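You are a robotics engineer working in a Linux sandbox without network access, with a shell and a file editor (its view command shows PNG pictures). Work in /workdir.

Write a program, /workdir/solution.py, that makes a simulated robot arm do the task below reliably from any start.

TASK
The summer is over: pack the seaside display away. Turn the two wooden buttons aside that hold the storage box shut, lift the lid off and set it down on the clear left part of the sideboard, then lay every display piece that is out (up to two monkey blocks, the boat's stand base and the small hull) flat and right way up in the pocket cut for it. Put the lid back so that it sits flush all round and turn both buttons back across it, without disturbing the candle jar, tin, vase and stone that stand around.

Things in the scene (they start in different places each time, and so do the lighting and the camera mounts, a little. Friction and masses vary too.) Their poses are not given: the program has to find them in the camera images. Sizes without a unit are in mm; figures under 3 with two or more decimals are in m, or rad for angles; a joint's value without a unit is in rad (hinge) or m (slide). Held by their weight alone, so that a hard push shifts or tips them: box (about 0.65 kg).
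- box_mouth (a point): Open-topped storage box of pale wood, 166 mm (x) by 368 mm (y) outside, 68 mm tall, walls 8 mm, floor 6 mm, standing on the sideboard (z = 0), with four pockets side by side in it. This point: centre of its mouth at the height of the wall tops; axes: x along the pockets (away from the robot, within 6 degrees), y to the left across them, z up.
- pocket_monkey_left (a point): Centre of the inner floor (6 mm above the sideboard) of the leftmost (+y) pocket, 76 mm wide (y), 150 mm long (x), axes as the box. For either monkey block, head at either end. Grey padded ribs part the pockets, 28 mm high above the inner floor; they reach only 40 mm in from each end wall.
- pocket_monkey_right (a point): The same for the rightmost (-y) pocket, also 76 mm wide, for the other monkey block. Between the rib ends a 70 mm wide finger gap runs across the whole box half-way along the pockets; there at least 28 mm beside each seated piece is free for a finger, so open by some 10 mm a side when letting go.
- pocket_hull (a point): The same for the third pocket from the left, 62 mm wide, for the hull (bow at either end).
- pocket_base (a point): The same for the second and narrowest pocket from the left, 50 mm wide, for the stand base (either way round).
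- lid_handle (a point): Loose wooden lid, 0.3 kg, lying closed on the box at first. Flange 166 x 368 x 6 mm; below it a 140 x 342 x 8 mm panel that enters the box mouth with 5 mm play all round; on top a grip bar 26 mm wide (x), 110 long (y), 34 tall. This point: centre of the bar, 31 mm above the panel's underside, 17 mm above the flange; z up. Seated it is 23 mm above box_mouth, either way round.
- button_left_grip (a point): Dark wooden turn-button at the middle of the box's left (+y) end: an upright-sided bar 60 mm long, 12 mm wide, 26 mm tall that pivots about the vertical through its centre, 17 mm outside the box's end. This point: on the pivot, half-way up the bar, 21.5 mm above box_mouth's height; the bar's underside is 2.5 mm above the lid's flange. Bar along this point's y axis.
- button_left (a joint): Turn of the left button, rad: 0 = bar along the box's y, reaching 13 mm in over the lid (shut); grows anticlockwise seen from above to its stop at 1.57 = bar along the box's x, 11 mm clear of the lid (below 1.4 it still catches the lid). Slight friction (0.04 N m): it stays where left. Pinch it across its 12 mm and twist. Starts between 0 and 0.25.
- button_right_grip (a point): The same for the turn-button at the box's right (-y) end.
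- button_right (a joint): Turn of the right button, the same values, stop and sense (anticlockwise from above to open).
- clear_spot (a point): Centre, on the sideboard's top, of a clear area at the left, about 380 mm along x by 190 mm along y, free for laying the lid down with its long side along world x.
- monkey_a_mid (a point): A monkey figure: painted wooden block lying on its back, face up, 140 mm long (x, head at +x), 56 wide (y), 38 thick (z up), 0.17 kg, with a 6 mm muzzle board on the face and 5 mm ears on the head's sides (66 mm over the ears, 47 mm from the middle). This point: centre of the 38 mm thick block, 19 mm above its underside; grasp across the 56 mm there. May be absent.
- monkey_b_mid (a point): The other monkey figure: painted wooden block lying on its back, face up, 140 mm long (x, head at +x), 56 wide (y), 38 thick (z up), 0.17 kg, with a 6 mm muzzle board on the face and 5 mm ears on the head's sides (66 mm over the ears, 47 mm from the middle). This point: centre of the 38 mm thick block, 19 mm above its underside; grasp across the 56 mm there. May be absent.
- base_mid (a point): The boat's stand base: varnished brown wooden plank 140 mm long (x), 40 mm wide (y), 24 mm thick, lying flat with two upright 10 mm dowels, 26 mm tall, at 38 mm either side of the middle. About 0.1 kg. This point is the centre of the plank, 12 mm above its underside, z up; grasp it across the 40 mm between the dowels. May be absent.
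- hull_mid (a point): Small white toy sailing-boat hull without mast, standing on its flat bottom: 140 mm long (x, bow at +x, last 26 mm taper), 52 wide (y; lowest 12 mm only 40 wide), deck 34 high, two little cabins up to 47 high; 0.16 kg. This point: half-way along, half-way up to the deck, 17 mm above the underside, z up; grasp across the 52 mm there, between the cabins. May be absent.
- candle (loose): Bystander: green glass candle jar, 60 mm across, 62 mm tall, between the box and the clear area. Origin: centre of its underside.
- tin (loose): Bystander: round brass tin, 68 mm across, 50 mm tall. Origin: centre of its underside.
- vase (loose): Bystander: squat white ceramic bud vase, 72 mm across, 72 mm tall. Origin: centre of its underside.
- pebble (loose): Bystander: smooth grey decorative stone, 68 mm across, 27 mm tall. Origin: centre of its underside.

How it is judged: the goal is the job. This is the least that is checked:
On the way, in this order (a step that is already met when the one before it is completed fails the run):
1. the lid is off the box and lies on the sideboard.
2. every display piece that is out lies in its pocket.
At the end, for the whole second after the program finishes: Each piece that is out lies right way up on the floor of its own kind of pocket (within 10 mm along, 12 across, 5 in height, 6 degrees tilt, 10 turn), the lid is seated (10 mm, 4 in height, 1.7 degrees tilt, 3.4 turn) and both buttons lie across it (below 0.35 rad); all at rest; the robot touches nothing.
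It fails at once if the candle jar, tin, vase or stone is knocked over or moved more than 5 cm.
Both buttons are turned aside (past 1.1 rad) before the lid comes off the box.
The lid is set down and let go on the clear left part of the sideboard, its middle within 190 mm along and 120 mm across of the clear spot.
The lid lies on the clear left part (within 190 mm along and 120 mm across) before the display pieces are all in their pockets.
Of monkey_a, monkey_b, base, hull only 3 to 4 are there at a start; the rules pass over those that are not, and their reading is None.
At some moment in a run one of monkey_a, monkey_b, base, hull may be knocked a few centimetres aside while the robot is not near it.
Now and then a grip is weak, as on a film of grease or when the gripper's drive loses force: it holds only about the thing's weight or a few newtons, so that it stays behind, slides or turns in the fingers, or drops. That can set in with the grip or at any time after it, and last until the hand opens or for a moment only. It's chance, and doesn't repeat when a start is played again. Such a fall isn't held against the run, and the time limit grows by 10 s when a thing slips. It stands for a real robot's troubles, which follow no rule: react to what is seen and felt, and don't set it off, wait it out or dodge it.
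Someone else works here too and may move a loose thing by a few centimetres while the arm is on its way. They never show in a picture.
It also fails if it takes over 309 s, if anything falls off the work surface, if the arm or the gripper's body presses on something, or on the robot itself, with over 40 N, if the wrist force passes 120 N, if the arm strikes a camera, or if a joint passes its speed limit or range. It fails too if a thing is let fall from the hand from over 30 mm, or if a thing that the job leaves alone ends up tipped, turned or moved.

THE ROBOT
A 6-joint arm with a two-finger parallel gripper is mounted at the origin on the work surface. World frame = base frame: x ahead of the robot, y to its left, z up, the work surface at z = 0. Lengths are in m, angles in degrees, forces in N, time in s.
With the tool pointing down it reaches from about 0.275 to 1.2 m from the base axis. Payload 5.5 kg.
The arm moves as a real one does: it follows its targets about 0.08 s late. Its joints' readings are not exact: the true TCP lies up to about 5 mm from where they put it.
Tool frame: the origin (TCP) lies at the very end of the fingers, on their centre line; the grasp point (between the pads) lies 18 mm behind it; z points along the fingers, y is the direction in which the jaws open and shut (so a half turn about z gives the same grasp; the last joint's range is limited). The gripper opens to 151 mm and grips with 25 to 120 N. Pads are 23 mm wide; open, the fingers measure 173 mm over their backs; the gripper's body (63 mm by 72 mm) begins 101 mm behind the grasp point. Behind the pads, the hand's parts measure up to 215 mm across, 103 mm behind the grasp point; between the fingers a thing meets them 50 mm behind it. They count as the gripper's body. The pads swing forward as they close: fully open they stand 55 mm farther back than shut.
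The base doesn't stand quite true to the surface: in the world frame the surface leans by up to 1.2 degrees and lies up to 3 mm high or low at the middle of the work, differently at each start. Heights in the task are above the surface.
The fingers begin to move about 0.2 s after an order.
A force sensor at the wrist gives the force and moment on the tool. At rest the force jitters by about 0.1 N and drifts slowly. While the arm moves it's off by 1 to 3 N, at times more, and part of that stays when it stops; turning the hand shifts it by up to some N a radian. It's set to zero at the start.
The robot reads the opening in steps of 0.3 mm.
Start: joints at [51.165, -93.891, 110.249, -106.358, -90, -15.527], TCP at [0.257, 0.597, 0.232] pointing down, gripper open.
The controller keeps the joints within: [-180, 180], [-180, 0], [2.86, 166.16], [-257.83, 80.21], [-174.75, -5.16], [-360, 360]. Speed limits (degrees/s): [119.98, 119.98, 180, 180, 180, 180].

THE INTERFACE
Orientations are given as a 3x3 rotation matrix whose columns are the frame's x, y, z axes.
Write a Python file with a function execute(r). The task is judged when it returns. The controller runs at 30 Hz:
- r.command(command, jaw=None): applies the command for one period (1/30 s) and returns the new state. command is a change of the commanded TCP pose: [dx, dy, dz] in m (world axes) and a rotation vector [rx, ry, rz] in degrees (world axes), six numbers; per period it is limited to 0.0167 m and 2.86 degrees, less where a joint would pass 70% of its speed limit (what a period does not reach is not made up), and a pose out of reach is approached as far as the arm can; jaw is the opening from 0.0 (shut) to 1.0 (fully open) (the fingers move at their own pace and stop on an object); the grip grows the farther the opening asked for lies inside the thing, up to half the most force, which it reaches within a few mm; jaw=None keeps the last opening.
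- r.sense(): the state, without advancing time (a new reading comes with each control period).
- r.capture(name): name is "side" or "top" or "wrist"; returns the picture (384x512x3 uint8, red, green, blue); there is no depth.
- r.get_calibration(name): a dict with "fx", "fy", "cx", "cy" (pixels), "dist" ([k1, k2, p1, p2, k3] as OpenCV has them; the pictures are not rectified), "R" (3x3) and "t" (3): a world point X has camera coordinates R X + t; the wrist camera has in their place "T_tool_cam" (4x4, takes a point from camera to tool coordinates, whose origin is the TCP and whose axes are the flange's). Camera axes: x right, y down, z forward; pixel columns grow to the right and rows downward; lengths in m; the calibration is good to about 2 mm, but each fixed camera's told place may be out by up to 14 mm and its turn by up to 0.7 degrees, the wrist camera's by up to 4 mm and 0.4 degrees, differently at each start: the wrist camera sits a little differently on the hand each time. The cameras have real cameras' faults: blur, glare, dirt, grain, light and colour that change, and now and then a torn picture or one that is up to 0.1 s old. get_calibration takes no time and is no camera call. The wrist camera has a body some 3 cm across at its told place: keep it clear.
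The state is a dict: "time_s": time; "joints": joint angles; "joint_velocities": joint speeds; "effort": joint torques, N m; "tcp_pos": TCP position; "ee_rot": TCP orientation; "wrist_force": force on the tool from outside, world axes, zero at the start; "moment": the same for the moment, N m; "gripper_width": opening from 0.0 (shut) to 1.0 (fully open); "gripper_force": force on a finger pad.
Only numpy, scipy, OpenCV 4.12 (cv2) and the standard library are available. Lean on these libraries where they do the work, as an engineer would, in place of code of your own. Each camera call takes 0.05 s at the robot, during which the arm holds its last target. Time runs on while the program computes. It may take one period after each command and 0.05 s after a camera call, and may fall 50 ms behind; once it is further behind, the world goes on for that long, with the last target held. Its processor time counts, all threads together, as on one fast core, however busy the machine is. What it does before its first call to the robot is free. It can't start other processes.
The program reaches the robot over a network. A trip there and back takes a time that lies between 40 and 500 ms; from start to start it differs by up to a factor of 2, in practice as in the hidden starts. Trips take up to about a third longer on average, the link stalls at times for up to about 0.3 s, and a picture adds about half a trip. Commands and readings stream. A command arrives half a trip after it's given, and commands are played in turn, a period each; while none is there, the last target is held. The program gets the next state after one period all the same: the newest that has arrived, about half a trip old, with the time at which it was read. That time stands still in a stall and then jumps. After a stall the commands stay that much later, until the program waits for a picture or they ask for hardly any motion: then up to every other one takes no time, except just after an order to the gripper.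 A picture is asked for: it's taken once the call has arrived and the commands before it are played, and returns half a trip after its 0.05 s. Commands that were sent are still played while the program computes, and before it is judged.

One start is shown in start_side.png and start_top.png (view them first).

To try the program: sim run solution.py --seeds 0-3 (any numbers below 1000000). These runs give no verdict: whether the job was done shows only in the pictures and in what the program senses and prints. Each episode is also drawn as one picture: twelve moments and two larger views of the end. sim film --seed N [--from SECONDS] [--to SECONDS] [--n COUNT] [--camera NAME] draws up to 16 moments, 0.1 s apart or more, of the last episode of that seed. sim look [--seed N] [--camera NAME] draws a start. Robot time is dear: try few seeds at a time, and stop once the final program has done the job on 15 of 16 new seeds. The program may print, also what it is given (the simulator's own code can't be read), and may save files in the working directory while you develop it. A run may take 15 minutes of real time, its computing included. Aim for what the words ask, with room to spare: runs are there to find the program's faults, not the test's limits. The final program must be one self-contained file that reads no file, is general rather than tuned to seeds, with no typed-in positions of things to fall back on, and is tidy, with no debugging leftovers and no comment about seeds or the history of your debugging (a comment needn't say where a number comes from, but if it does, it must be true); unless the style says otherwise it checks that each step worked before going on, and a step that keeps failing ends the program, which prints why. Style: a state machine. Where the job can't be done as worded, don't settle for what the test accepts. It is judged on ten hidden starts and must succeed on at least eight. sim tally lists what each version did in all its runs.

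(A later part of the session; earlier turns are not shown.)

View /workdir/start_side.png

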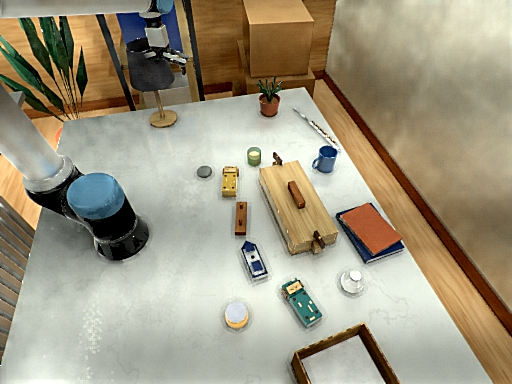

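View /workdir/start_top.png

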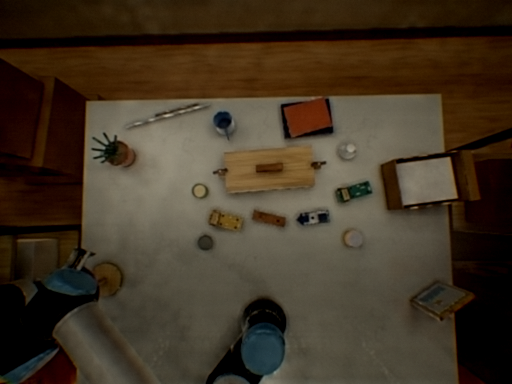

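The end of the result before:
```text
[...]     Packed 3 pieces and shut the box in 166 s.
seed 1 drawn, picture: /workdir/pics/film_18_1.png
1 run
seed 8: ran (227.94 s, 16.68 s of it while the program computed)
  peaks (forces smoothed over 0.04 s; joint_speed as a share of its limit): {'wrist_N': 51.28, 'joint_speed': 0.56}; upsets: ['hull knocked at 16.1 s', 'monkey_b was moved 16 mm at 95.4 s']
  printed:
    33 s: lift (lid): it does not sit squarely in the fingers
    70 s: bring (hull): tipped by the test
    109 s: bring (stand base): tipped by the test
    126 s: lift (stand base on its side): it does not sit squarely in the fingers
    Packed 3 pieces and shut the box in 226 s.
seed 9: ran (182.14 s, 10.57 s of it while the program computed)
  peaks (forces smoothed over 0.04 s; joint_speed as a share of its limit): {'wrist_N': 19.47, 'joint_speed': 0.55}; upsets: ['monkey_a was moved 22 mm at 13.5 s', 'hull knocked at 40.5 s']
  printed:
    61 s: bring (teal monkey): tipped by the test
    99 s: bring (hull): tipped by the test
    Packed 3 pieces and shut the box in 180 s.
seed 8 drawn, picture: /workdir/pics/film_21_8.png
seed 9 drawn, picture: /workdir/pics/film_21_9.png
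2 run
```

```bash
cd /workdir; awk '($1>26 && $1<42) || ($1>66 && $1<165)' data/s8s.txt | cut -c1-130; echo; awk '$1>58 && $1<125' data/s9s.txt | grep -v ' fit ' | cut -c1-130; echo;  awk '$1>66 && $1<84' data/s5.txt; echo; awk '$1>66 && $1<128' data/s1.txt | grep -v ' fit '
```

View /workdir/pics/film_21_8.png

```text
  27.2 [11] grasp lid
  29.4 [12]     fit lid 3 0.75 seen 0.41 [643.2   1.6  60.2] yaw 93.3 tilt 0.1
  29.4 [12]     neighbours []
  29.4 [12]     grasp shift 0 gap 13
  31.9 [12]     feel True [-0.1  0.   0.6] [ 0.8  1.5 -0.6]
  32.4 [12] lift lid
  33.2 [13]     fit lid 3 None None None
  33.2 [13]     fit lid 4 0.72 seen 0.31 [643.3   1.3  60.7] yaw 93.1 tilt 0.3
  33.2 [13]     grip [ 0.4 -0.1 19.5] tilt 0.3 w 25.7 f 6
  33.2 [13] !!! it does not sit squarely in the fingers
  33.2 [13] put_back lid
  34.2 [13]     feel True [ 0.  -0.   0.5] [1.4 1.7 0.1]
  35.4 [13] grasp lid
  36.0 [14]     fit lid 3 0.76 seen 0.41 [643.1   1.6  60.2] yaw 93.1 tilt 0.1
  36.0 [14]     neighbours []
  36.0 [14]     grasp shift 0 gap 13
  38.5 [14]     feel True [-0.1  0.   0.7] [ 0.9  1.6 -0.8]
  39.1 [14] lift lid
  40.0 [15]     fit lid 3 0.71 seen 0.30 [642.8   3.3  74.5] yaw 92.9 tilt 0.2
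  40.0 [15]     fit lid 4 0.74 seen 0.30 [642.9   3.2  73.5] yaw 92.9 tilt 0.6
  40.0 [15]     grip [-1.6  0.   5.5] tilt 0.1 w 23.1 f 65
  40.0 [15] bring lid
  68.3 [23] TIP hull
  70.0 [23] find_lost hull
  73.7 [25]     askew hull 6 0.86 seen 1.87 [ 386.  -162.7    1.2] [87.9 -1.3  0.3]
  73.7 [25]     is_at hull False [-266.  -116.    -4.6] tilt 1.3 yaw 84.7
  73.7 [25] grasp hull
  77.5 [26]     fit hull 3 0.81 seen 0.91 [ 386.6 -163.4    1.5] yaw 88.0 tilt 0.1
  77.5 [26]     neighbours []
  77.5 [26]     grasp shift 0 gap 13
  81.0 [26]     feel True [-0.1  0.1  0.5] [ 1.2  1.6 -0.6]
  81.6 [26] lift hull
  82.4 [27]     fit hull 3 0.75 seen 0.67 [ 386.8 -162.9   21. ] yaw 87.9 tilt 0.2
  82.4 [27]     fit hull 4 0.64 seen 0.67 [ 386.5 -163.8   22.6] yaw 88.0 tilt 0.7
  82.4 [27]     grip [-0.4  0.3  0.4] tilt 0.1 w 50.1 f 63
  82.4 [27] bring hull
  85.2 [27] set_down hull
  85.5 [28]     fit hull 3 0.75 seen 0.67 [645.2 -31.8 112.6] yaw -176.8 tilt 0.0
  85.5 [28]     fit hull 4 0.69 seen 0.67 [646.7 -32.  114.7] yaw -176.7 tilt 0.4
  85.5 [28]     fit box 3 0.80 seen 0.52 [655.7   5.8   1.2] yaw 8.4 tilt 0.1
  85.5 [28]     grip [-0.1  0.2 -0.4] tilt 0.1 w 50.1 f 63
  87.0 [29]     fit hull 3 0.75 seen 0.67 [660.4 -27.8  81.5] yaw -171.7 tilt 0.0
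  87.0 [29]     fit hull 4 0.68 seen 0.67 [661.8 -27.8  83.3] yaw -171.6 tilt 0.3
  87.0 [29]     fit box 3 0.73 seen 0.36 [655.8   5.7   1.5] yaw 8.3 tilt 0.0
  87.0 [29]     grip [-0.1  0.2 -0.1] tilt 0.1 w 50.1 f 63
  90.0 [29]     feel True [-0.2  0.1  0.7] [ 0.2  0.6 -2.1]
  90.8 [29]     feel False [ 0.2 -0.1  6.6] [-5.8  1.8 17.9]
  91.9 [29] check_placed hull
  92.8 [30]     fit box 3 0.78 seen 0.43 [655.7   5.6   1.1] yaw 8.3 tilt 0.0
  92.8 [30]     fit hull 3 0.72 seen 0.92 [661.4 -28.3   9.4] yaw -171.5 tilt 0.1
  92.8 [30]     is_at hull True [ 0.7 -0.3  2.3] tilt 0.1 yaw 0.2
  92.8 [30] next_piece hull
  92.8 [30] grasp stand base
  95.9 [31]     fit stand base 3 0.81 seen 0.60 [435.7 -28.   -2.3] yaw 74.0 tilt 0.0
  95.9 [31]     neighbours []
  95.9 [31]     grasp shift 0 gap 13
  99.6 [31]     feel True [-0.   0.   0.8] [ 1.   1.1 -0.8]
 100.2 [31] lift stand base
 100.9 [32]     fit stand base 3 0.69 seen 0.44 [435.6 -27.6  18.8] yaw 73.8 tilt 0.1
 100.9 [32]     fit stand base 4 0.70 seen 0.44 [435.5 -27.8  19.5] yaw 73.8 tilt 0.8
 100.9 [32]     grip [-0.4 -0.1 -1.1] tilt 0.1 w 37.6 f 61
 106.8 [32] TIP stand base
 108.5 [32] find_lost stand base
 114.7 [34]     askew stand base 9 0.54 seen 1.27 [444.1 -37.9  15.6] [71.2  2.4  4.5]
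 114.7 [34]     askew side 9 0.71 seen 1.28 [456.8 -41.1  -2.8] [71.  -0.4 -4.4]
 114.7 [34] grasp stand base on its side
 121.8 [35]     fit side 3 0.77 seen 0.72 [458.2 -41.7  -2.8] yaw 70.9 tilt 4.7
 121.8 [35]     neighbours []
 121.8 [35]     grasp shift 0 gap 13
 125.0 [35]     feel True [-0.1  0.   0.5] [ 0.9  1.  -0.5]
 125.6 [35] lift stand base on its side
 126.3 [36]     fit side 3 0.46 seen 0.32 [458.6 -40.6  17.1] yaw 70.9 tilt 4.7
 126.3 [36]     fit side 4 0.46 seen 0.30 [457.2 -41.9  19.7] yaw 70.3 tilt 4.9
 126.3 [36]     fit side 30 0.56 seen 0.32 [461.  -33.2   6.3] yaw 71.0 tilt 11.8
 126.3 [36]     grip [-2.7 -1.  11.9] tilt 10.0 w 21.0 f 60
 126.3 [36] !!! it does not sit squarely in the fingers
 126.3 [36] put_back stand base on its side
 132.3 [36]     feel False [ 0.5 -0.2 16.2] [0.1 0.6 9.9]
 133.5 [36] grasp stand base on its side
 135.2 [37]     fit side 3 0.82 seen 0.72 [434.6 -31.9  -1.7] yaw 75.0 tilt 0.0
 135.2 [37]     neighbours []
 135.2 [37]     grasp shift 0 gap 13
 138.5 [37]     feel True [-0.   0.   0.8] [ 0.7  1.1 -0.3]
 139.1 [37] lift stand base on its side
 139.9 [38]     fit side 3 0.63 seen 0.32 [435.  -30.7  17.8] yaw 75.0 tilt 0.1
 139.9 [38]     fit side 4 0.64 seen 0.32 [435.1 -31.1  15.6] yaw 74.8 tilt 1.7
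 139.9 [38]     grip [-1.2  0.2  0.4] tilt 0.0 w 20.7 f 60
 139.9 [38] tip_upright stand base on its side
 144.5 [38]     feel False [-0.1 -0.1 13. ] [ 8.1  4.1 40.7]
 145.6 [38] find_lost stand base on its side
 149.5 [40]     askew stand base 9 0.75 seen 1.34 [445.5 -28.1  -2.4] [89.8 -0.2  2. ]
 149.5 [40]     is_at stand base False [-212.9  -42.4   -9.4] tilt 2.0 yaw 81.5
 149.5 [40] grasp stand base
 152.9 [41]     fit stand base 3 0.81 seen 0.60 [446.7 -28.7  -1.6] yaw 89.8 tilt 0.0
 152.9 [41]     neighbours []
 152.9 [41]     grasp shift 0 gap 13
 156.5 [41]     feel True [-0.1  0.   0.6] [ 0.7  0.8 -0.3]
 157.0 [41] lift stand base
 157.8 [42]     fit stand base 3 0.62 seen 0.45 [446.7 -27.5  18.2] yaw 89.9 tilt 0.1
 157.8 [42]     fit stand base 4 0.69 seen 0.44 [447.6 -24.6  14. ] yaw 89.9 tilt 0.8
 157.8 [42]     grip [-3.9  1.   4.4] tilt 0.8 w 37.6 f 61
 157.8 [42] bring stand base
 160.6 [42] set_down stand base
 160.9 [43]     fit stand base 3 0.72 seen 0.45 [652.7  44.5 115.1] yaw -171.7 tilt 0.0
 160.9 [43]     fit stand base 4 0.68 seen 0.44 [650.7  44.4 113.7] yaw -171.8 tilt 0.1
 160.9 [43]     fit box 3 0.79 seen 0.63 [673.8   7.5   1. ] yaw 8.5 tilt 0.0
 160.9 [43]     grip [-1.2  0.4  1.2] tilt 0.7 w 37.6 f 61
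 162.4 [44]     fit stand base 3 0.73 seen 0.45 [668.1  46.5  82.5] yaw -171.4 tilt 0.1
 162.4 [44]     fit stand base 4 0.74 seen 0.44 [668.4  46.4  83.6] yaw -171.4 tilt 1.1
 162.4 [44]     fit box 3 0.75 seen 0.43 [673.9   7.4   1.3] yaw 8.5 tilt 0.1
 162.4 [44]     grip [-1.1  0.2  0.5] tilt 0.6 w 37.6 f 61

  59.0 [20] TIP teal monkey
  60.6 [20] find_lost teal monkey
  64.4 [22]     askew teal monkey 9 0.86 seen 1.56 [ 484.5 -391.9   -0.2] [91.5  0.6 -0.3]
  64.4 [22]     is_at teal monkey False [-189.4 -458.5   -6.2] tilt 0.6 yaw 88.2
  64.4 [22] grasp teal monkey
  67.9 [23]     neighbours []
  67.9 [23]     grasp shift 0 gap 13
  71.8 [23]     feel True [-0.   0.   0.6] [-1.1 -0.1 -0.9]
  72.3 [23] lift teal monkey
  73.1 [24]     grip [-0.3 -0.2 -1. ] tilt 0.1 w 54.5 f 64
  73.1 [24] bring teal monkey
  76.6 [24] set_down teal monkey
  76.9 [25]     grip [-0.3 -0.1 -1.2] tilt 0.1 w 54.5 f 64
  78.1 [26]     grip [-0.3 -0.1 -1.2] tilt 0.1 w 54.5 f 64
  81.0 [26]     feel True [-0.3  0.   0.5] [-0.9 -0.6 -2.7]
  81.7 [26]     feel False [0.1 0.  6.6] [-4.5 -0.1 12.8]
  82.8 [26] check_placed teal monkey
  83.6 [27]     is_at teal monkey True [-0.2  0.  -0.2] tilt 0.0 yaw -0.0
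  83.6 [27] next_piece teal monkey
  83.6 [27] grasp hull
  86.2 [28]     neighbours []
  86.2 [28]     grasp shift 0 gap 13
  90.5 [28]     feel True [-0.1  0.   0.5] [-1.2  0.  -0.6]
  91.0 [28] lift hull
  91.9 [29]     grip [-0.7 -0.1  1. ] tilt 0.0 w 50.1 f 63
  97.3 [29] TIP hull
  99.0 [29] find_lost hull
 105.1 [31]     askew hull 8 0.78 seen 1.87 [336.5   7.7   0.8] [-88.2  -0.2  -0.6]
 105.1 [31]     is_at hull False [-314.7   99.1   -6.4] tilt 0.7 yaw 88.6
 105.1 [31] grasp hull
 108.6 [32]     neighbours []
 108.6 [32]     grasp shift 0 gap 13
 112.0 [32]     feel True [-0.   0.   0.8] [-1.4  0.1 -1.3]
 112.6 [32] lift hull
 113.4 [33]     grip [0.5 0.1 0.4] tilt 0.1 w 50.1 f 63
 113.4 [33] bring hull
 116.2 [33] set_down hull
 116.5 [34]     grip [ 0.4  0.3 -0. ] tilt 0.1 w 50.1 f 63
 117.7 [35]     grip [ 0.2  0.3 -0.3] tilt 0.2 w 50.1 f 63
 120.4 [35]     feel True [-0.2  0.1  0.8] [-0.9 -0.3 -2.4]
 121.0 [35]     feel False [ 0.2 -0.1  8.6] [-4.5  0.6 13.8]
 122.1 [35] check_placed hull
 122.9 [36]     is_at hull True [-0.9 -0.1 -0.5] tilt 0.0 yaw 0.0
 122.9 [36] next_piece hull
 122.9 [36] grasp stand base

  66.3 [24]     feel False [ 0.4 -0.1  8.3] [-4.2  0.8 16.7]
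  67.5 [24] check_placed hull
  68.3 [25]     fit box 3 0.83 seen 0.43 [652.2  -7.3   0.6] yaw -2.4 tilt 0.1
  68.3 [25]     fit hull 3 0.75 seen 0.92 [650.5 -41.2   7.1] yaw 177.6 tilt 0.1
  68.3 [25]     is_at hull True [-0.2  0.   0.5] tilt 0.1 yaw 0.0
  68.3 [25] next_piece hull
  68.3 [25] grasp stand base
  71.1 [26]     fit stand base 3 0.69 seen 0.59 [439.  -23.1  -6.1] yaw 81.5 tilt 0.1
  71.1 [26]     neighbours []
  71.1 [26]     grasp shift 0 gap 13
  74.8 [26]     feel True [-0.1  0.1  0. ] [ 0.4 -0.8 -0.4]
  75.3 [26] lift stand base
  75.7 [26] !!! it bumped into something
  75.7 [26] lift stand base
  76.6 [27]     fit stand base 3 0.71 seen 0.45 [440.7 -22.7  26.6] yaw 81.3 tilt 0.1
  76.6 [27]     fit stand base 4 0.65 seen 0.45 [440.7 -21.9  22.2] yaw 81.4 tilt 5.6
  76.6 [27]     grip [-0.9  0.4 -1.1] tilt 0.0 w 37.9 f 61
  76.6 [27] bring stand base
  79.2 [27] set_down stand base
  79.6 [28]     fit stand base 3 0.78 seen 0.45 [653.1  32.3 111.8] yaw 177.4 tilt 0.0
  79.6 [28]     fit stand base 4 0.67 seen 0.47 [654.6  31.9 113.8] yaw 177.9 tilt 3.8
  79.6 [28]     fit box 3 0.83 seen 0.58 [652.9  -9.6   0.9] yaw -2.4 tilt 0.2
  79.6 [28]     grip [-1.6  0.5 -1. ] tilt 0.0 w 37.9 f 61
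  81.0 [29]     fit stand base 3 0.77 seen 0.42 [654.5  29.9  82.1] yaw 177.6 tilt 0.0
  81.0 [29]     fit stand base 4 0.76 seen 0.47 [654.2  29.5  85.1] yaw 178.1 tilt 5.0
  81.0 [29]     fit box 3 0.80 seen 0.42 [652.9  -9.3   0.8] yaw -2.4 tilt 0.1
  81.0 [29]     grip [-1.6  0.5 -1.2] tilt 0.0 w 37.9 f 61
  83.7 [29]     feel True [-0.2  0.   0.4] [ 0.6  0.1 -1.7]

  66.4 [22]     feel False [ 0.4 -0.1  8.1] [-6.7  1.1 19.3]
  67.5 [22] check_placed hull
  68.4 [23]     is_at hull True [-0.2  0.   0.6] tilt 0.0 yaw 0.0
  68.4 [23] next_piece hull
  68.4 [23] grasp stand base
  71.4 [24]     neighbours [array([328.5, 240.6])]
  71.4 [24]     grasp shift -24 gap 13
  76.0 [24]     feel True [-0. -0.  1.] [-1.2  1.   0.1]
  76.6 [24] lift stand base
  77.5 [25]     grip [-25.5   0.1   0.9] tilt 0.1 w 37.6 f 61
  77.5 [25] !!! it does not sit squarely in the fingers
  77.5 [25] put_back stand base
  85.4 [25]     feel True [-0.1  0.1  0.6] [-1.1  0.6  1.1]
  86.5 [25] grasp stand base
  88.6 [26]     neighbours []
  88.6 [26]     grasp shift 0 gap 13
  92.5 [26]     feel True [-0.   0.   0.9] [-1.5  1.2 -0.3]
  93.0 [26] lift stand base
  93.9 [27]     grip [-1.1 -0.   1.7] tilt 0.0 w 37.6 f 61
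  93.9 [27] bring stand base
  96.8 [27] set_down stand base
  97.1 [28]     grip [-0.7 -0.1  1.4] tilt 0.1 w 37.6 f 61
  98.4 [29]     grip [-0.7 -0.   1.4] tilt 0.1 w 37.6 f 61
 101.5 [29]     feel True [-0.1  0.   0.6] [-0.6 -0.4 -1.3]
 102.4 [29]     feel False [ 0.2 -0.   4.8] [-6.   0.6 16.7]
 103.5 [29] check_placed stand base
 104.4 [30]     is_at stand base True [-0.3 -0.2 -2.8] tilt 0.0 yaw -0.1
 104.4 [30] next_piece stand base
 104.4 [30] grasp teal monkey
 107.2 [31]     neighbours []
 107.2 [31]     grasp shift 0 gap 13
 111.0 [31]     feel True [-0.   0.   0.9] [-0.5  0.8  0.3]
 111.6 [31] lift teal monkey
 112.4 [32]     grip [-0.2 -0.2 -0.4] tilt 0.1 w 54.5 f 63
 112.4 [32] bring teal monkey
 115.9 [32] set_down teal monkey
 116.2 [33]     grip [-0.2 -0.1 -0.7] tilt 0.1 w 54.5 f 63
 117.6 [34]     grip [-0.2 -0.1 -0.8] tilt 0.1 w 54.5 f 63
 121.3 [34]     feel True [-0.2  0.   0.5] [-0.5  0.1 -1.2]
 122.0 [34]     feel False [ 0.2 -0.   7.1] [-6.2  0.4 16.5]
 123.1 [34] check_placed teal monkey
 124.1 [35]     is_at teal monkey True [ 0.3 -0.2  1.1] tilt 0.0 yaw 0.0
 124.1 [35] next_piece teal monkey
 124.1 [35] survey teal monkey
```

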